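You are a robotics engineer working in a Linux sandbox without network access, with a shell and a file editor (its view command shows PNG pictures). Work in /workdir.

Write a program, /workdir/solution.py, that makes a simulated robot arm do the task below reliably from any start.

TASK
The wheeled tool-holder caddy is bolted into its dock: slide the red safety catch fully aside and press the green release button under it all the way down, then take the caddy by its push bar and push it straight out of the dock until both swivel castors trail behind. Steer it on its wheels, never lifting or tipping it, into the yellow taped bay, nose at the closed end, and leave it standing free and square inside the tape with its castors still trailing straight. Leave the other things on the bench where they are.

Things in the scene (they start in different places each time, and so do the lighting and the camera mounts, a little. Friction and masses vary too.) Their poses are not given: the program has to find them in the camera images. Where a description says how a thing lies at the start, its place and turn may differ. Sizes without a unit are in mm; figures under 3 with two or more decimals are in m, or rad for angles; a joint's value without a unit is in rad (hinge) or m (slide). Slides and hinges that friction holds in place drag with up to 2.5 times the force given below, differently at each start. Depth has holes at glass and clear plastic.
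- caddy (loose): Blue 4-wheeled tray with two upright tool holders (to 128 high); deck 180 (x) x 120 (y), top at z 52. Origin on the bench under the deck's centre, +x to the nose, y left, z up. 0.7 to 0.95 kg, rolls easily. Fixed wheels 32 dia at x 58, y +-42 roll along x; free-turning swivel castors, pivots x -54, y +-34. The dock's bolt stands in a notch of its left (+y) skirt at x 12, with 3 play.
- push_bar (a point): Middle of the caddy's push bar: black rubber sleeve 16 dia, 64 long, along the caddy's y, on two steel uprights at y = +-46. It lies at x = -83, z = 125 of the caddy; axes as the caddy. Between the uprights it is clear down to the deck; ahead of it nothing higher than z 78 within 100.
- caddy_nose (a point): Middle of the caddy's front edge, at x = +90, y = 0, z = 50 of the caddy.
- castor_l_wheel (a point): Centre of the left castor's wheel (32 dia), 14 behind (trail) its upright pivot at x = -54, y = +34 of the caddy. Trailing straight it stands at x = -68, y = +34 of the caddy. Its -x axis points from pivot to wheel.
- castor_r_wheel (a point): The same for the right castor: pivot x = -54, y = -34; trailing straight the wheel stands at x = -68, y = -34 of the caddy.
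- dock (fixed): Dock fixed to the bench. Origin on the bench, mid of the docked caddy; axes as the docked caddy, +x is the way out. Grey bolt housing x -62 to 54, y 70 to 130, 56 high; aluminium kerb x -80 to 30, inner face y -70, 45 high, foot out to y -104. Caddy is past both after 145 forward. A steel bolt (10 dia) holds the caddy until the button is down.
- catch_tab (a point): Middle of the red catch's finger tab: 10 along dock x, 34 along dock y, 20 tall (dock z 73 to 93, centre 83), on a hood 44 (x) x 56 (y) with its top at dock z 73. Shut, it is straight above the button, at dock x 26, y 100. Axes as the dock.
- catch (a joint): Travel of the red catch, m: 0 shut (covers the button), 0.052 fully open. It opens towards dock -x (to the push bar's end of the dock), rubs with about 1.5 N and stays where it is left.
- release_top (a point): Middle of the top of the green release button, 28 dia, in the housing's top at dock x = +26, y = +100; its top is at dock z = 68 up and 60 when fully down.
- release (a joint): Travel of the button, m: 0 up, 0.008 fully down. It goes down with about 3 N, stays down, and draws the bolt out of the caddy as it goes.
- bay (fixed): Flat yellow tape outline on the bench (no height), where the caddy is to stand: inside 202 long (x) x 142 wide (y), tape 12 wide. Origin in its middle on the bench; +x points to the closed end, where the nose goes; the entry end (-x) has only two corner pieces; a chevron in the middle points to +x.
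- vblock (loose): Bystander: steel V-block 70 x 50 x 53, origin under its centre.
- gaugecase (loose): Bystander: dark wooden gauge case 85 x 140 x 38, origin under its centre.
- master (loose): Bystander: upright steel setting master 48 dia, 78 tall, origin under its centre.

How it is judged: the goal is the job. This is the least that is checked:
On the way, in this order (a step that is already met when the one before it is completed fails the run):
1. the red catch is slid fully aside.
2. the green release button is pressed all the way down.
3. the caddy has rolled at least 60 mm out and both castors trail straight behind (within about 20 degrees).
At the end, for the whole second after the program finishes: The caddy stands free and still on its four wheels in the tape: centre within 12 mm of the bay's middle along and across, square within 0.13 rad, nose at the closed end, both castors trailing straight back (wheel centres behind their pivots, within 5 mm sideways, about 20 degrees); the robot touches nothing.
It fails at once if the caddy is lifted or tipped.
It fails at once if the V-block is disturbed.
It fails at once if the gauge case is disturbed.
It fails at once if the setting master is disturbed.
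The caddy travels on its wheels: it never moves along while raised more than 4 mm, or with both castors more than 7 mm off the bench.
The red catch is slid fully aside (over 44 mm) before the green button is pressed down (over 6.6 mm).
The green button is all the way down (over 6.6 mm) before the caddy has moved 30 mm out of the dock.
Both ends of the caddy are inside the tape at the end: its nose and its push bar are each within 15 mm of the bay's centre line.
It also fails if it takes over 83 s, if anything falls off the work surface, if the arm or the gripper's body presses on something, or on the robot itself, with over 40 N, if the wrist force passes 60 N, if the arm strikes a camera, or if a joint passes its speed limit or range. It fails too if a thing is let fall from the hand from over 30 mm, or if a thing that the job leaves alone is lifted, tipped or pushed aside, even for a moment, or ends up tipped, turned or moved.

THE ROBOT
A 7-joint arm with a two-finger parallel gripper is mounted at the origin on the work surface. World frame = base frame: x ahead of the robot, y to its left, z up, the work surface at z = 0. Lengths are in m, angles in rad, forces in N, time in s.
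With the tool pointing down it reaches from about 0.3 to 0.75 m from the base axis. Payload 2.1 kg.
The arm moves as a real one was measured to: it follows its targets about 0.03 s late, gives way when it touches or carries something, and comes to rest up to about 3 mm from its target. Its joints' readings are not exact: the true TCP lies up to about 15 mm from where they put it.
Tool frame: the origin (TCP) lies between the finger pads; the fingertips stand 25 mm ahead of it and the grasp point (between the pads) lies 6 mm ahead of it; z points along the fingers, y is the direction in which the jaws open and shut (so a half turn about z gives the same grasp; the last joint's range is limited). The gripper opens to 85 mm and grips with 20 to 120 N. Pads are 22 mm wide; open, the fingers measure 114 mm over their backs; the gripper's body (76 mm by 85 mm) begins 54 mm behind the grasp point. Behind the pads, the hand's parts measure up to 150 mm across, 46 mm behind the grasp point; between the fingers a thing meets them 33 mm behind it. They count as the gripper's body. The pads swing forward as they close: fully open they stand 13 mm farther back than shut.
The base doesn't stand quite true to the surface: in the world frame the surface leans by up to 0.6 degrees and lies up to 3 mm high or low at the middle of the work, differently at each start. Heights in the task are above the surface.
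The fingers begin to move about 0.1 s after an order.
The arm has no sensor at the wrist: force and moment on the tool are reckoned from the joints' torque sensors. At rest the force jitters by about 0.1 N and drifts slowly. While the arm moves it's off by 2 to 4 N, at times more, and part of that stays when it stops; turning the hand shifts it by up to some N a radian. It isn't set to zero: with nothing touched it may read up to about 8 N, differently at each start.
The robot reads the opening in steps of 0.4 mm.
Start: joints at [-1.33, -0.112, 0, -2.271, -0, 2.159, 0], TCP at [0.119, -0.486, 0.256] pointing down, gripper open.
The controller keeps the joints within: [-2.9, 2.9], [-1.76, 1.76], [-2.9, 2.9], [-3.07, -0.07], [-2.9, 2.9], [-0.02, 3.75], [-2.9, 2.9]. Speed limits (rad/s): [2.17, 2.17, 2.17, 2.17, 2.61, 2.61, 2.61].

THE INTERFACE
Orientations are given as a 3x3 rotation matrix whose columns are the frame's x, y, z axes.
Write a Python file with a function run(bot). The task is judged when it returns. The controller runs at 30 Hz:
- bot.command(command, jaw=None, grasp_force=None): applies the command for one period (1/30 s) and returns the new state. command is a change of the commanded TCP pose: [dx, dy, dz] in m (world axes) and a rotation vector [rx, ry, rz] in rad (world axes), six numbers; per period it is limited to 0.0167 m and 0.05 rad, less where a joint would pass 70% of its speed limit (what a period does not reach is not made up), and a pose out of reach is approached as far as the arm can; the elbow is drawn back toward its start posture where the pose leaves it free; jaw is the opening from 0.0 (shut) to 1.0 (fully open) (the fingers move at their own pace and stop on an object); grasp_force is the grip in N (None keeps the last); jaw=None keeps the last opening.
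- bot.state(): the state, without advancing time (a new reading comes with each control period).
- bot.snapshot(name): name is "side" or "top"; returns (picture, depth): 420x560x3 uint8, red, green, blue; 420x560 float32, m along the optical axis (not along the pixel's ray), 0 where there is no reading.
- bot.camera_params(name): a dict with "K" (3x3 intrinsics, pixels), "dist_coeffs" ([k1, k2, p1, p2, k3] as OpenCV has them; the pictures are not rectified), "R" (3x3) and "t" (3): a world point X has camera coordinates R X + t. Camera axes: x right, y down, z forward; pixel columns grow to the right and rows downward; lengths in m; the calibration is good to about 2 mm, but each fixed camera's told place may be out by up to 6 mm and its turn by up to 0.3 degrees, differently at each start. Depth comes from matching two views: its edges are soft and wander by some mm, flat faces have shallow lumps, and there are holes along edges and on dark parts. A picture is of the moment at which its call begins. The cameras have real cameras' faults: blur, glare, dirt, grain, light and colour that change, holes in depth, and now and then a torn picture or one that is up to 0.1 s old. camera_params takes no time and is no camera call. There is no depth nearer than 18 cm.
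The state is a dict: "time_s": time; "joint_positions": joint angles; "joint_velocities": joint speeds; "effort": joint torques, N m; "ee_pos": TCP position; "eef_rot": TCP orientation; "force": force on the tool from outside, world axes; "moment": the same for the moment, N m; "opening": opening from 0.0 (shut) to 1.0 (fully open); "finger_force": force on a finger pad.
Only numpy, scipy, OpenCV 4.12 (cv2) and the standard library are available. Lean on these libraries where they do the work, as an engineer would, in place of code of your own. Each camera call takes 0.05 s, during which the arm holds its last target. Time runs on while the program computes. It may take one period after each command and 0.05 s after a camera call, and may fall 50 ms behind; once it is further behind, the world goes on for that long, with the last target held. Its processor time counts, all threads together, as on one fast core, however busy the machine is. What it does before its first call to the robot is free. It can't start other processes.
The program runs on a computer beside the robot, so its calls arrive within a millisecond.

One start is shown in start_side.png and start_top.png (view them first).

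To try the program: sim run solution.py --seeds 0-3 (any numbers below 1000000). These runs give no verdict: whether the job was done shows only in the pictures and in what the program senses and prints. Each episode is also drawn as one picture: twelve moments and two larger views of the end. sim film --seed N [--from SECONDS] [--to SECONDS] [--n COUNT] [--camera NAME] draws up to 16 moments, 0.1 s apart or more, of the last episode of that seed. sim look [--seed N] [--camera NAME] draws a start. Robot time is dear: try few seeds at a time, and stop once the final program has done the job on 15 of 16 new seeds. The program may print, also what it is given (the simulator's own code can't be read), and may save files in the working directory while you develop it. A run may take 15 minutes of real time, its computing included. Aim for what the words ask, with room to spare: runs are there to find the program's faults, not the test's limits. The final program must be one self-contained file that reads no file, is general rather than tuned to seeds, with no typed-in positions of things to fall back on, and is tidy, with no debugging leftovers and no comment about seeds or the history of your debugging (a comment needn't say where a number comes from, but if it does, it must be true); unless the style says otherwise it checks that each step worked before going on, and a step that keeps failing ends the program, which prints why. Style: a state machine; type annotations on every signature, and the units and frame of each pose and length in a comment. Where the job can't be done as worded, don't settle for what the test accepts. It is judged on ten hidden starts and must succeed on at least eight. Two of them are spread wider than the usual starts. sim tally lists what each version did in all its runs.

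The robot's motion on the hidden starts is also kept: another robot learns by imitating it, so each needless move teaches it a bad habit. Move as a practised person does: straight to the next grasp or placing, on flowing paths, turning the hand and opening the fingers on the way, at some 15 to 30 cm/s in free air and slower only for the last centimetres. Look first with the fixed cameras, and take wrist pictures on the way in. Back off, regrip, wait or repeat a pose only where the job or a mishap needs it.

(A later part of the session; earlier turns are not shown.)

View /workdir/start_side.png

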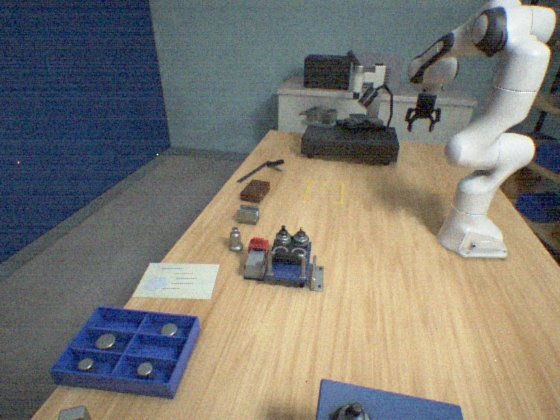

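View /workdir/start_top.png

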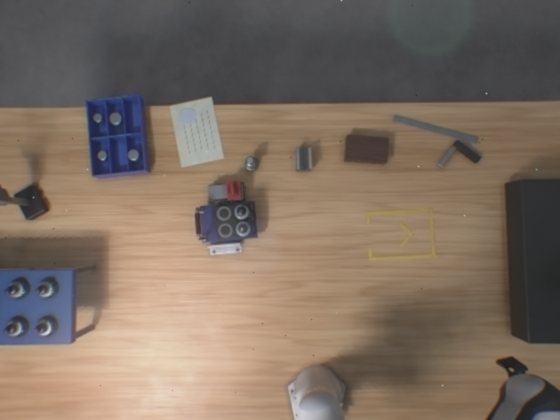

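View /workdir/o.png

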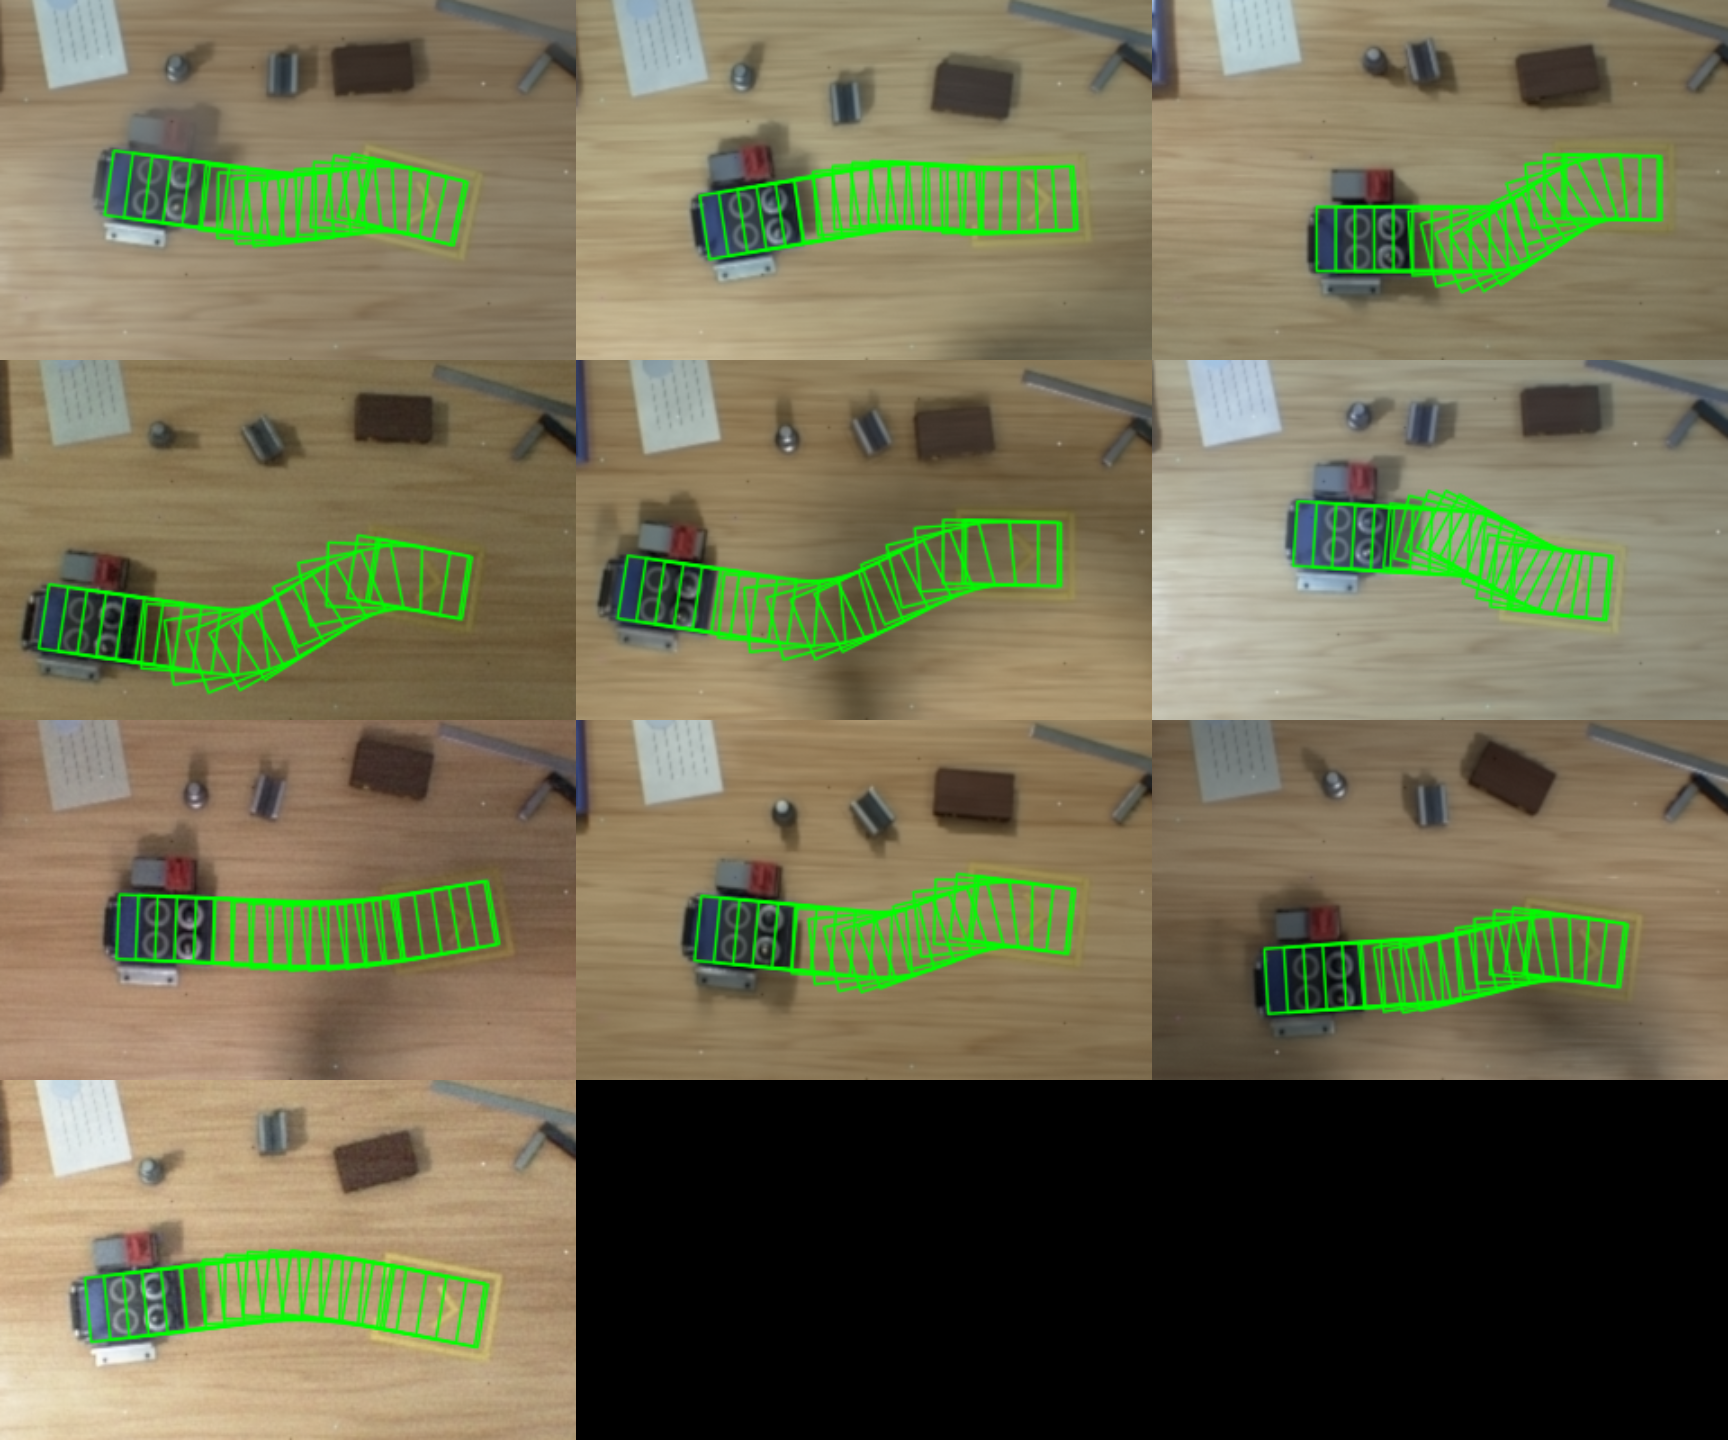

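```bash
cd /workdir; cat > tail.txt <<'E'


import pickle, os
class Rec:
    def __init__(s,b): s.b=b; s.log=[]; s.shots=[]; s.job=None
    def state(s): return s.b.state()
    def camera_params(s,n): return s.b.camera_params(n)
    def snapshot(s,n):
        st=s.b.state(); r=s.b.snapshot(n); s.shots.append((n,st,r)); return r
    def command(s,c,j=None,g=None):
        r=s.b.command(c,j,g); s.log.append((r,s.job.arm.target+c[:3],s.job.sink)); return r
def run(bot):
    np.set_printoptions(suppress=True,precision=4,linewidth=200)
    r=Rec(bot); j=Job(r); r.job=j
    try: j.run()
    finally:
        n=len([f for f in os.listdir('/workdir/data') if f[0]=='r'])
        print('rec',n)
        pickle.dump(dict(log=r.log,shots=r.shots,P={n:bot.camera_params(n) for n in('top','side')},dock=j.dock,bay=j.bay,unl=j.unloaded),open('/workdir/data/r%d.pkl'%n,'wb'))
E
cat > lg.py <<'E'
import pickle,sys,numpy as np,solution as S
np.set_printoptions(suppress=True,linewidth=200,formatter={'float':lambda x:'%6.1f'%x})
d=pickle.load(open(f'data/r{sys.argv[1]}.pkl','rb')); R=S.turn(d['dock'][2])
for s,t,sink in d['log'][::int(sys.argv[4])]:
    if float(sys.argv[2])<s['time_s']<float(sys.argv[3]): print('%5.2f'%s['time_s'],S.local(d['dock'],s['ee_pos'])*1e3,(s['ee_pos']-t)@R*1e3,(s['force']-d['unl'])@R,s['moment']@R*10,'%.1f %.1f'%(s['opening']*85,sink*1e3))
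E
cat solution.py tail.txt > dev.py; sim run dev.py --seeds 2-2; python3 lg.py 0 3.5 30 2
```

```text
seed 2: ran (7.75 s, 0.12 s of it while the program computed)
  peaks (forces smoothed over 0.04 s; joint_speed as a share of its limit): {'wrist_N': 13.76, 'joint_speed': 0.35}
  printed:
    DBG dock [ 0.4134  0.3713 -1.6968] 0.9790801666936567
    DBG bay [ 0.504  -0.2471 -1.7432] 0.7838230017317446
    DBG side [ 0.0033  0.0002 -0.0001] 0.006792358806916817
    DBG hand [-3.2  2.   2. ] 4.1833
    DBG catch True 0.050706801444109495 [-2.5 98.6 79.6]
    DBG button True 10.1
    PRESS_BUTTON: the button did not go down to its stop; trying again
    Stopped in REACH_CATCH: the hand ran into something
    rec 0
seed 2 drawn, picture: /workdir/pics/film_12_2.png
1 run
 3.52 [ 163.5   79.5  174.7] [   8.2   -4.2    2.3] [   1.1    0.3   -2.4] [   0.3    1.3    0.1] 0.0 0.0
 3.58 [ 145.8   84.4  170.4] [   7.4   -4.1    2.4] [   1.8    0.8    0.1] [  -0.3   -0.0    0.7] 0.0 0.0
 3.65 [ 128.9   89.0  165.6] [   6.0   -3.5    2.2] [  -0.0   -0.7   -4.4] [   0.9    3.4   -0.8] 0.0 0.0
 3.72 [ 114.2   92.8  160.5] [   4.3   -2.7    1.6] [   0.3   -1.7   -4.7] [   1.4    4.5   -1.4] 0.0 0.0
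 3.78 [ 102.6   95.5  155.5] [   3.2   -2.1    0.9] [  -1.6   -0.3   -3.1] [   0.6    2.0   -0.6] 0.0 0.0
 3.85 [  94.0   97.3  151.3] [   2.4   -1.5    0.5] [  -0.4    1.1   -1.8] [   0.1    1.6    0.6] 0.0 0.0
 3.92 [  88.0   98.2  148.1] [   1.7   -1.1    0.3] [   0.0   -0.5   -1.8] [   0.6    1.4   -0.3] 0.0 0.0
 3.98 [  84.4   98.4  145.9] [   0.9   -1.1   -0.0] [  -0.2    0.3   -3.9] [   0.2    2.9    0.2] 0.0 0.0
 4.05 [  83.0   98.5  144.9] [   0.7   -1.0   -0.3] [   1.1    1.5   -3.2] [  -0.7    2.8    1.3] 0.0 0.0
 4.12 [  83.2   99.0  144.6] [   1.1   -0.4   -0.5] [   0.5    0.1   -1.3] [  -0.1    0.6    0.2] 0.0 0.0
 4.18 [  83.6   99.7  144.3] [   1.4    0.2   -0.7] [   0.9   -1.8   -1.2] [   0.9    0.4   -1.6] 0.0 0.0
 4.40 [  83.4   99.8  144.4] [   1.3    0.3   -0.3] [  -1.4    2.1   -1.0] [  -1.0   -0.2    1.6] 0.0 0.0
 4.47 [  83.7   99.9  143.9] [   2.0    0.6    0.9] [  -1.7    1.0   -1.8] [  -0.5   -0.4    0.6] 0.0 0.0
 4.53 [  83.5   99.7  142.6] [   2.6    0.5    3.4] [  -0.3   -0.8    0.9] [   0.6   -1.3   -0.9] 0.0 0.0
 4.60 [  82.3   98.9  139.1] [   2.8   -0.1    5.5] [   0.7    1.0   -1.6] [  -0.2    1.3    0.8] 0.0 0.0
 4.67 [  80.1   97.7  132.4] [   2.4   -0.9    5.2] [  -0.7   -0.6   -1.6] [   0.1    0.6   -0.4] 0.0 0.0
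 4.73 [  77.9   96.9  124.2] [   2.3   -1.4    3.3] [  -1.4    0.4   -1.8] [  -0.3    0.3    0.3] 0.0 0.0
 4.80 [  76.0   96.7  116.4] [   2.9   -1.4    1.6] [  -0.5   -0.1   -3.1] [  -0.1    0.4   -0.1] 0.0 0.0
 4.87 [  73.6   96.7  110.2] [   3.7   -1.2    1.3] [   0.4    0.5   -2.8] [  -0.2    0.3    0.2] 0.0 0.0
 4.93 [  69.9   96.5  105.6] [   4.7   -1.1    1.1] [   0.9   -1.6   -2.9] [   0.9    0.4   -1.4] 0.0 0.0
 5.00 [  64.1   96.3  102.5] [   5.3   -1.3   -0.7] [  -0.3   -0.7   -5.9] [   0.4    1.6   -0.6] 0.0 0.0
 5.07 [  56.4   96.5  101.9] [   4.2   -1.1   -1.4] [   1.0   -0.3   -3.7] [   0.1    1.9   -0.1] 0.0 0.0
 5.13 [  50.3   96.5  102.3] [   4.8   -1.1   -1.0] [   4.2   -0.1   -5.1] [   2.7   -6.3   -0.2] -0.0 0.0
 5.20 [  45.7   96.5  102.5] [   6.9   -1.1   -0.9] [   4.9   -2.4   -4.6] [  -1.2   -7.2   -0.9] -0.0 0.0
 5.27 [  39.7   96.5  102.6] [   7.5   -1.1   -0.8] [   4.7   -0.7   -5.5] [  -1.8   -6.7    0.2] -0.0 0.0
 5.33 [  32.6   96.4  102.7] [   7.1   -1.2   -0.8] [   4.3   -1.7   -4.5] [  -1.8   -6.6   -0.3] -0.0 0.0
 5.40 [  25.5   96.3  102.8] [   6.7   -1.3   -0.7] [   3.8   -0.4   -2.6] [  -2.3   -7.7    0.8] -0.0 0.0
 5.47 [  18.7   96.3  102.9] [   6.6   -1.3   -0.6] [   5.8   -1.2   -4.2] [  -2.2   -5.5    0.4] -0.0 0.0
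 5.53 [  12.2   96.3  103.0] [   6.5   -1.3   -0.6] [   3.9   -1.9   -4.1] [  -2.9   -6.2   -0.1] -0.0 0.0
 5.60 [   6.1   96.2  103.2] [   5.6   -1.4   -0.5] [   3.9   -0.7   -4.2] [  -3.8   -5.2    0.9] -0.0 0.0
 5.67 [   1.6   96.2  103.2] [   4.5   -1.4   -0.5] [  12.6   -1.6    1.6] [  -1.9  -36.2    1.1] -0.0 0.0
 5.78 [   2.0   96.6  103.2] [   4.5   -1.1   -0.5] [   5.4   -3.3   -0.1] [  -7.9  -12.1    0.3] -0.0 0.0
 5.85 [   2.1   96.7  103.2] [   3.0   -1.0   -0.9] [   3.8   -3.6   -1.4] [  -8.0   -6.9   -0.1] -0.0 0.0
 5.92 [   2.5   97.2  103.4] [  -0.5   -0.4   -1.6] [  -1.7   -2.9   -3.6] [   0.1    1.6   -1.9] -0.0 0.0
 5.98 [   4.9   98.8  104.5] [  -4.3    1.2   -1.7] [  -1.9   -0.6   -4.5] [   1.0    5.1   -0.5] 0.0 0.0
 6.05 [  12.3   99.3  106.0] [  -4.3    1.7   -1.5] [  -2.7   -1.7   -3.6] [   0.9    2.1   -1.3] 0.0 0.0
 6.12 [  21.3   99.1  107.6] [  -1.8    1.6   -0.2] [  -0.9   -1.1   -2.5] [   0.4    0.3   -0.7] 0.0 0.0
 6.18 [  28.7   99.1  108.2] [   0.8    1.5    3.0] [  -1.8   -0.7   -3.3] [   0.7    0.5   -0.7] 0.0 0.0
 6.25 [  32.7   98.7  105.6] [   3.4    1.1    5.2] [  -0.1    1.3   -2.3] [  -0.0   -0.2    0.7] 0.0 0.0
 6.32 [  33.2   97.9  100.1] [   3.5    0.3    3.8] [   1.6    0.1    1.6] [  -2.4   -3.5    0.3] 0.0 0.0
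 6.38 [  32.7   98.0   95.1] [   2.9    0.3    1.5] [   0.7    0.1   -0.3] [   2.5   -2.9   -0.5] -0.0 0.0
 6.45 [  32.2   98.3   94.3] [   2.3    0.6    1.5] [   1.2   -3.9   -2.5] [  -2.4   -1.2   -2.3] -0.0 0.0
```

```bash
cd /workdir; python3 lg.py 0 5.5 30 1
```

View /workdir/pics/film_12_2.png

```text
 5.53 [  12.2   96.3  103.0] [   6.5   -1.3   -0.6] [   3.9   -1.9   -4.1] [  -2.9   -6.2   -0.1] -0.0 0.0
 5.57 [   9.1   96.2  103.1] [   6.2   -1.4   -0.5] [   3.0   -1.5   -3.1] [  -3.4   -7.1    0.2] -0.0 0.0
 5.60 [   6.1   96.2  103.2] [   5.6   -1.4   -0.5] [   3.9   -0.7   -4.2] [  -3.8   -5.2    0.9] -0.0 0.0
 5.63 [   3.4   96.2  103.2] [   4.9   -1.4   -0.5] [   3.7   -1.8   -3.4] [  -3.4   -5.4    0.1] -0.0 0.0
 5.67 [   1.6   96.2  103.2] [   4.5   -1.4   -0.5] [  12.6   -1.6    1.6] [  -1.9  -36.2    1.1] -0.0 0.0
 5.75 [   2.0   96.5  103.2] [   4.8   -1.1   -0.5] [   5.7   -2.3   -1.1] [  -4.4   -9.3    0.0] -0.0 0.0
 5.78 [   2.0   96.6  103.2] [   4.5   -1.1   -0.5] [   5.4   -3.3   -0.1] [  -7.9  -12.1    0.3] -0.0 0.0
 5.82 [   2.1   96.6  103.2] [   4.0   -1.0   -0.7] [   5.0   -3.8   -0.1] [  -8.1   -9.5   -0.1] -0.0 0.0
 5.85 [   2.1   96.7  103.2] [   3.0   -1.0   -0.9] [   3.8   -3.6   -1.4] [  -8.0   -6.9   -0.1] -0.0 0.0
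 5.88 [   2.3   96.7  103.2] [   1.6   -0.9   -1.3] [   1.9   -2.7   -2.9] [  -4.2   -2.7   -0.3] -0.0 0.0
 5.92 [   2.5   97.2  103.4] [  -0.5   -0.4   -1.6] [  -1.7   -2.9   -3.6] [   0.1    1.6   -1.9] -0.0 0.0
 5.95 [   3.1   98.1  103.9] [  -2.7    0.5   -1.7] [  -2.7   -0.0   -4.6] [   0.3    4.3   -0.0] -0.0 0.0
 5.98 [   4.9   98.8  104.5] [  -4.3    1.2   -1.7] [  -1.9   -0.6   -4.5] [   1.0    5.1   -0.5] 0.0 0.0
 6.02 [   8.1   99.2  105.2] [  -4.8    1.6   -1.7] [  -3.3   -0.5   -5.4] [   0.9    4.5   -0.8] 0.0 0.0
 6.05 [  12.3   99.3  106.0] [  -4.3    1.7   -1.5] [  -2.7   -1.7   -3.6] [   0.9    2.1   -1.3] 0.0 0.0
 6.08 [  16.8   99.2  106.8] [  -3.2    1.6   -1.0] [  -4.3    0.4   -4.4] [  -0.1    0.7    0.1] 0.0 0.0
 6.12 [  21.3   99.1  107.6] [  -1.8    1.6   -0.2] [  -0.9   -1.1   -2.5] [   0.4    0.3   -0.7] 0.0 0.0
 6.15 [  25.3   99.1  108.2] [  -0.6    1.6    1.1] [  -2.0    0.4   -3.3] [   0.1    0.4    0.2] 0.0 0.0
 6.18 [  28.7   99.1  108.2] [   0.8    1.5    3.0] [  -1.8   -0.7   -3.3] [   0.7    0.5   -0.7] 0.0 0.0
 6.22 [  31.2   99.0  107.4] [   2.3    1.4    4.6] [  -0.3    1.4   -0.8] [  -0.1   -1.1    0.7] 0.0 0.0
 6.25 [  32.7   98.7  105.6] [   3.4    1.1    5.2] [  -0.1    1.3   -2.3] [  -0.0   -0.2    0.7] 0.0 0.0
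 6.28 [  33.4   98.2  102.9] [   3.8    0.6    4.8] [   0.8   -0.1   -2.4] [   0.1    0.4   -0.1] 0.0 0.0
 6.32 [  33.2   97.9  100.1] [   3.5    0.3    3.8] [   1.6    0.1    1.6] [  -2.4   -3.5    0.3] 0.0 0.0
 6.35 [  32.8   97.9   97.4] [   3.0    0.3    2.7] [   2.8   -0.4    0.4] [   1.8   -5.5   -1.0] -0.0 0.0
 6.38 [  32.7   98.0   95.1] [   2.9    0.3    1.5] [   0.7    0.1   -0.3] [   2.5   -2.9   -0.5] -0.0 0.0
 6.42 [  32.6   98.1   93.5] [   2.7    0.5    0.8] [   5.4   -8.6   36.6] [ -21.9  -20.6   -0.3] 0.0 0.0
 6.45 [  32.2   98.3   94.3] [   2.3    0.6    1.5] [   1.2   -3.9   -2.5] [  -2.4   -1.2   -2.3] -0.0 0.0
```

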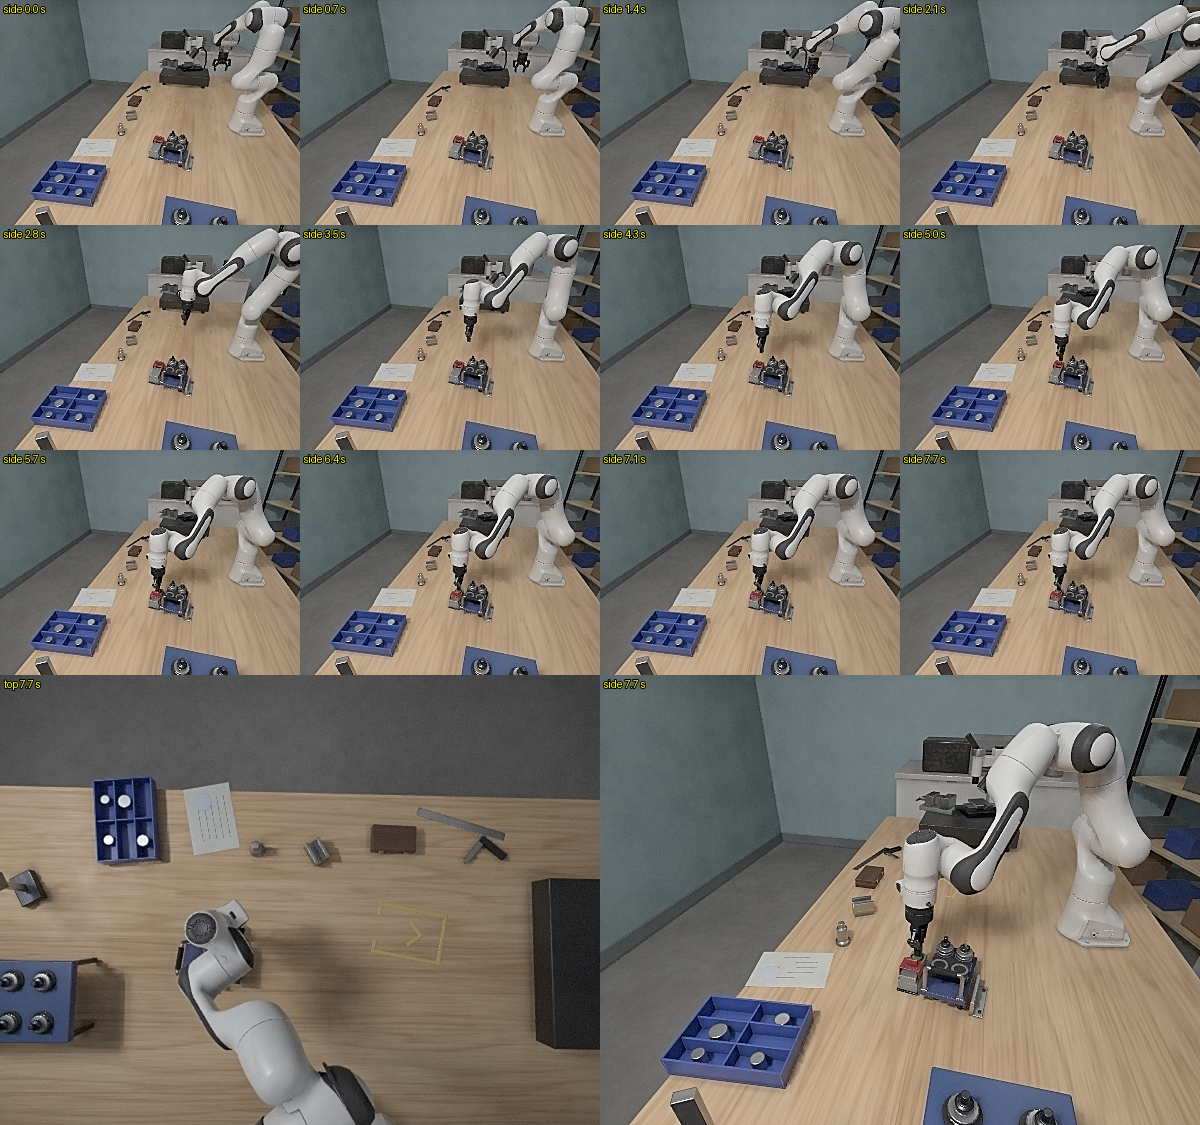

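```bash
cd /workdir; cat > hv.py <<'E'
import pickle,sys,numpy as np,cv2,solution as S
np.set_printoptions(suppress=True,precision=4,linewidth=200)
class B:
    def __init__(s,d): s.d=d; s.sh=list(d['shots'])
    def state(s): return s.d['shots'][0][1]
    def camera_params(s,n): return s.d['P'][n]
    def snapshot(s,n): r=s.sh.pop(0); assert r[0]==n; s.st=r[1]; return r[2]
def load(n):
    d=pickle.load(open(f'data/r{n}.pkl','rb')); b=B(d); j=S.Job(b); j.survey(); return d,b,j
if __name__=='__main__':
    d,b,j=load(sys.argv[1])
    I,D=j.side.shoot(3); j.arm.state=b.st; p,R=j.arm.tcp()
    im2=np.full((700,1200,3),255,np.uint8)
    X=(j.side.cloud(D).reshape(-1,3)-p)@R*1e3; X=X[(abs(X[:,:2]).max(1)<90)&(X[:,2]>-180)&(X[:,2]<50)]
    for Y,c in ((S.HAND_SKIN[:,:3]*1e3,(150,255,150)),(X,(0,0,0))):
      for q in Y:
        for k in (0,1): cv2.circle(im2,(int(300+600*k+q[k]*3),int(540+q[2]*3)),1,c,-1)
    im2[::30,::3]=(0,0,255); im2[::3,::30]=(0,0,255); im2[540]=(255,0,0); im2[:,300::600]=(255,0,0)
    u,v=j.side.project(p+[0,0,.03]).astype(int); r=50
    z=cv2.applyColorMap(np.nan_to_num(np.clip((D-np.linalg.norm(p-j.side.centre)+.15)/.3*255,0,255)).astype(np.uint8),cv2.COLORMAP_TURBO); z[np.isnan(D)]=0
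    row=[]
    for a in (I[...,::-1],z):
        a=cv2.resize(a[v-r:v+r,u-r:u+r],(600,600),interpolation=cv2.INTER_CUBIC if a is not z else 0)
        pts=[p+R@np.array([x,y,.025]) for x in(-.011,.011) for y in (-.008,.008)]+[q for pr in S.DOCK for q in S.place(j.dock,np.c_[pr.outline,np.full(4,pr.top)])]
        for q in j.side.project(np.array(pts)): cv2.circle(a,tuple(map(int,(q-[u-r,v-r]+.5)*6)),2,(0,255,0),-1)
        row.append(a)
    cv2.imwrite('o.png',np.vstack([im2,np.hstack(row)]))
E
python3 hv.py 0
```

View /workdir/o.png

```text
DBG dock [ 0.4134  0.3713 -1.6968] 0.9790801666936567
DBG bay [ 0.504  -0.2471 -1.7432] 0.7838230017317446
DBG side [ 0.0033  0.0002 -0.0001] 0.006792358806916817
```

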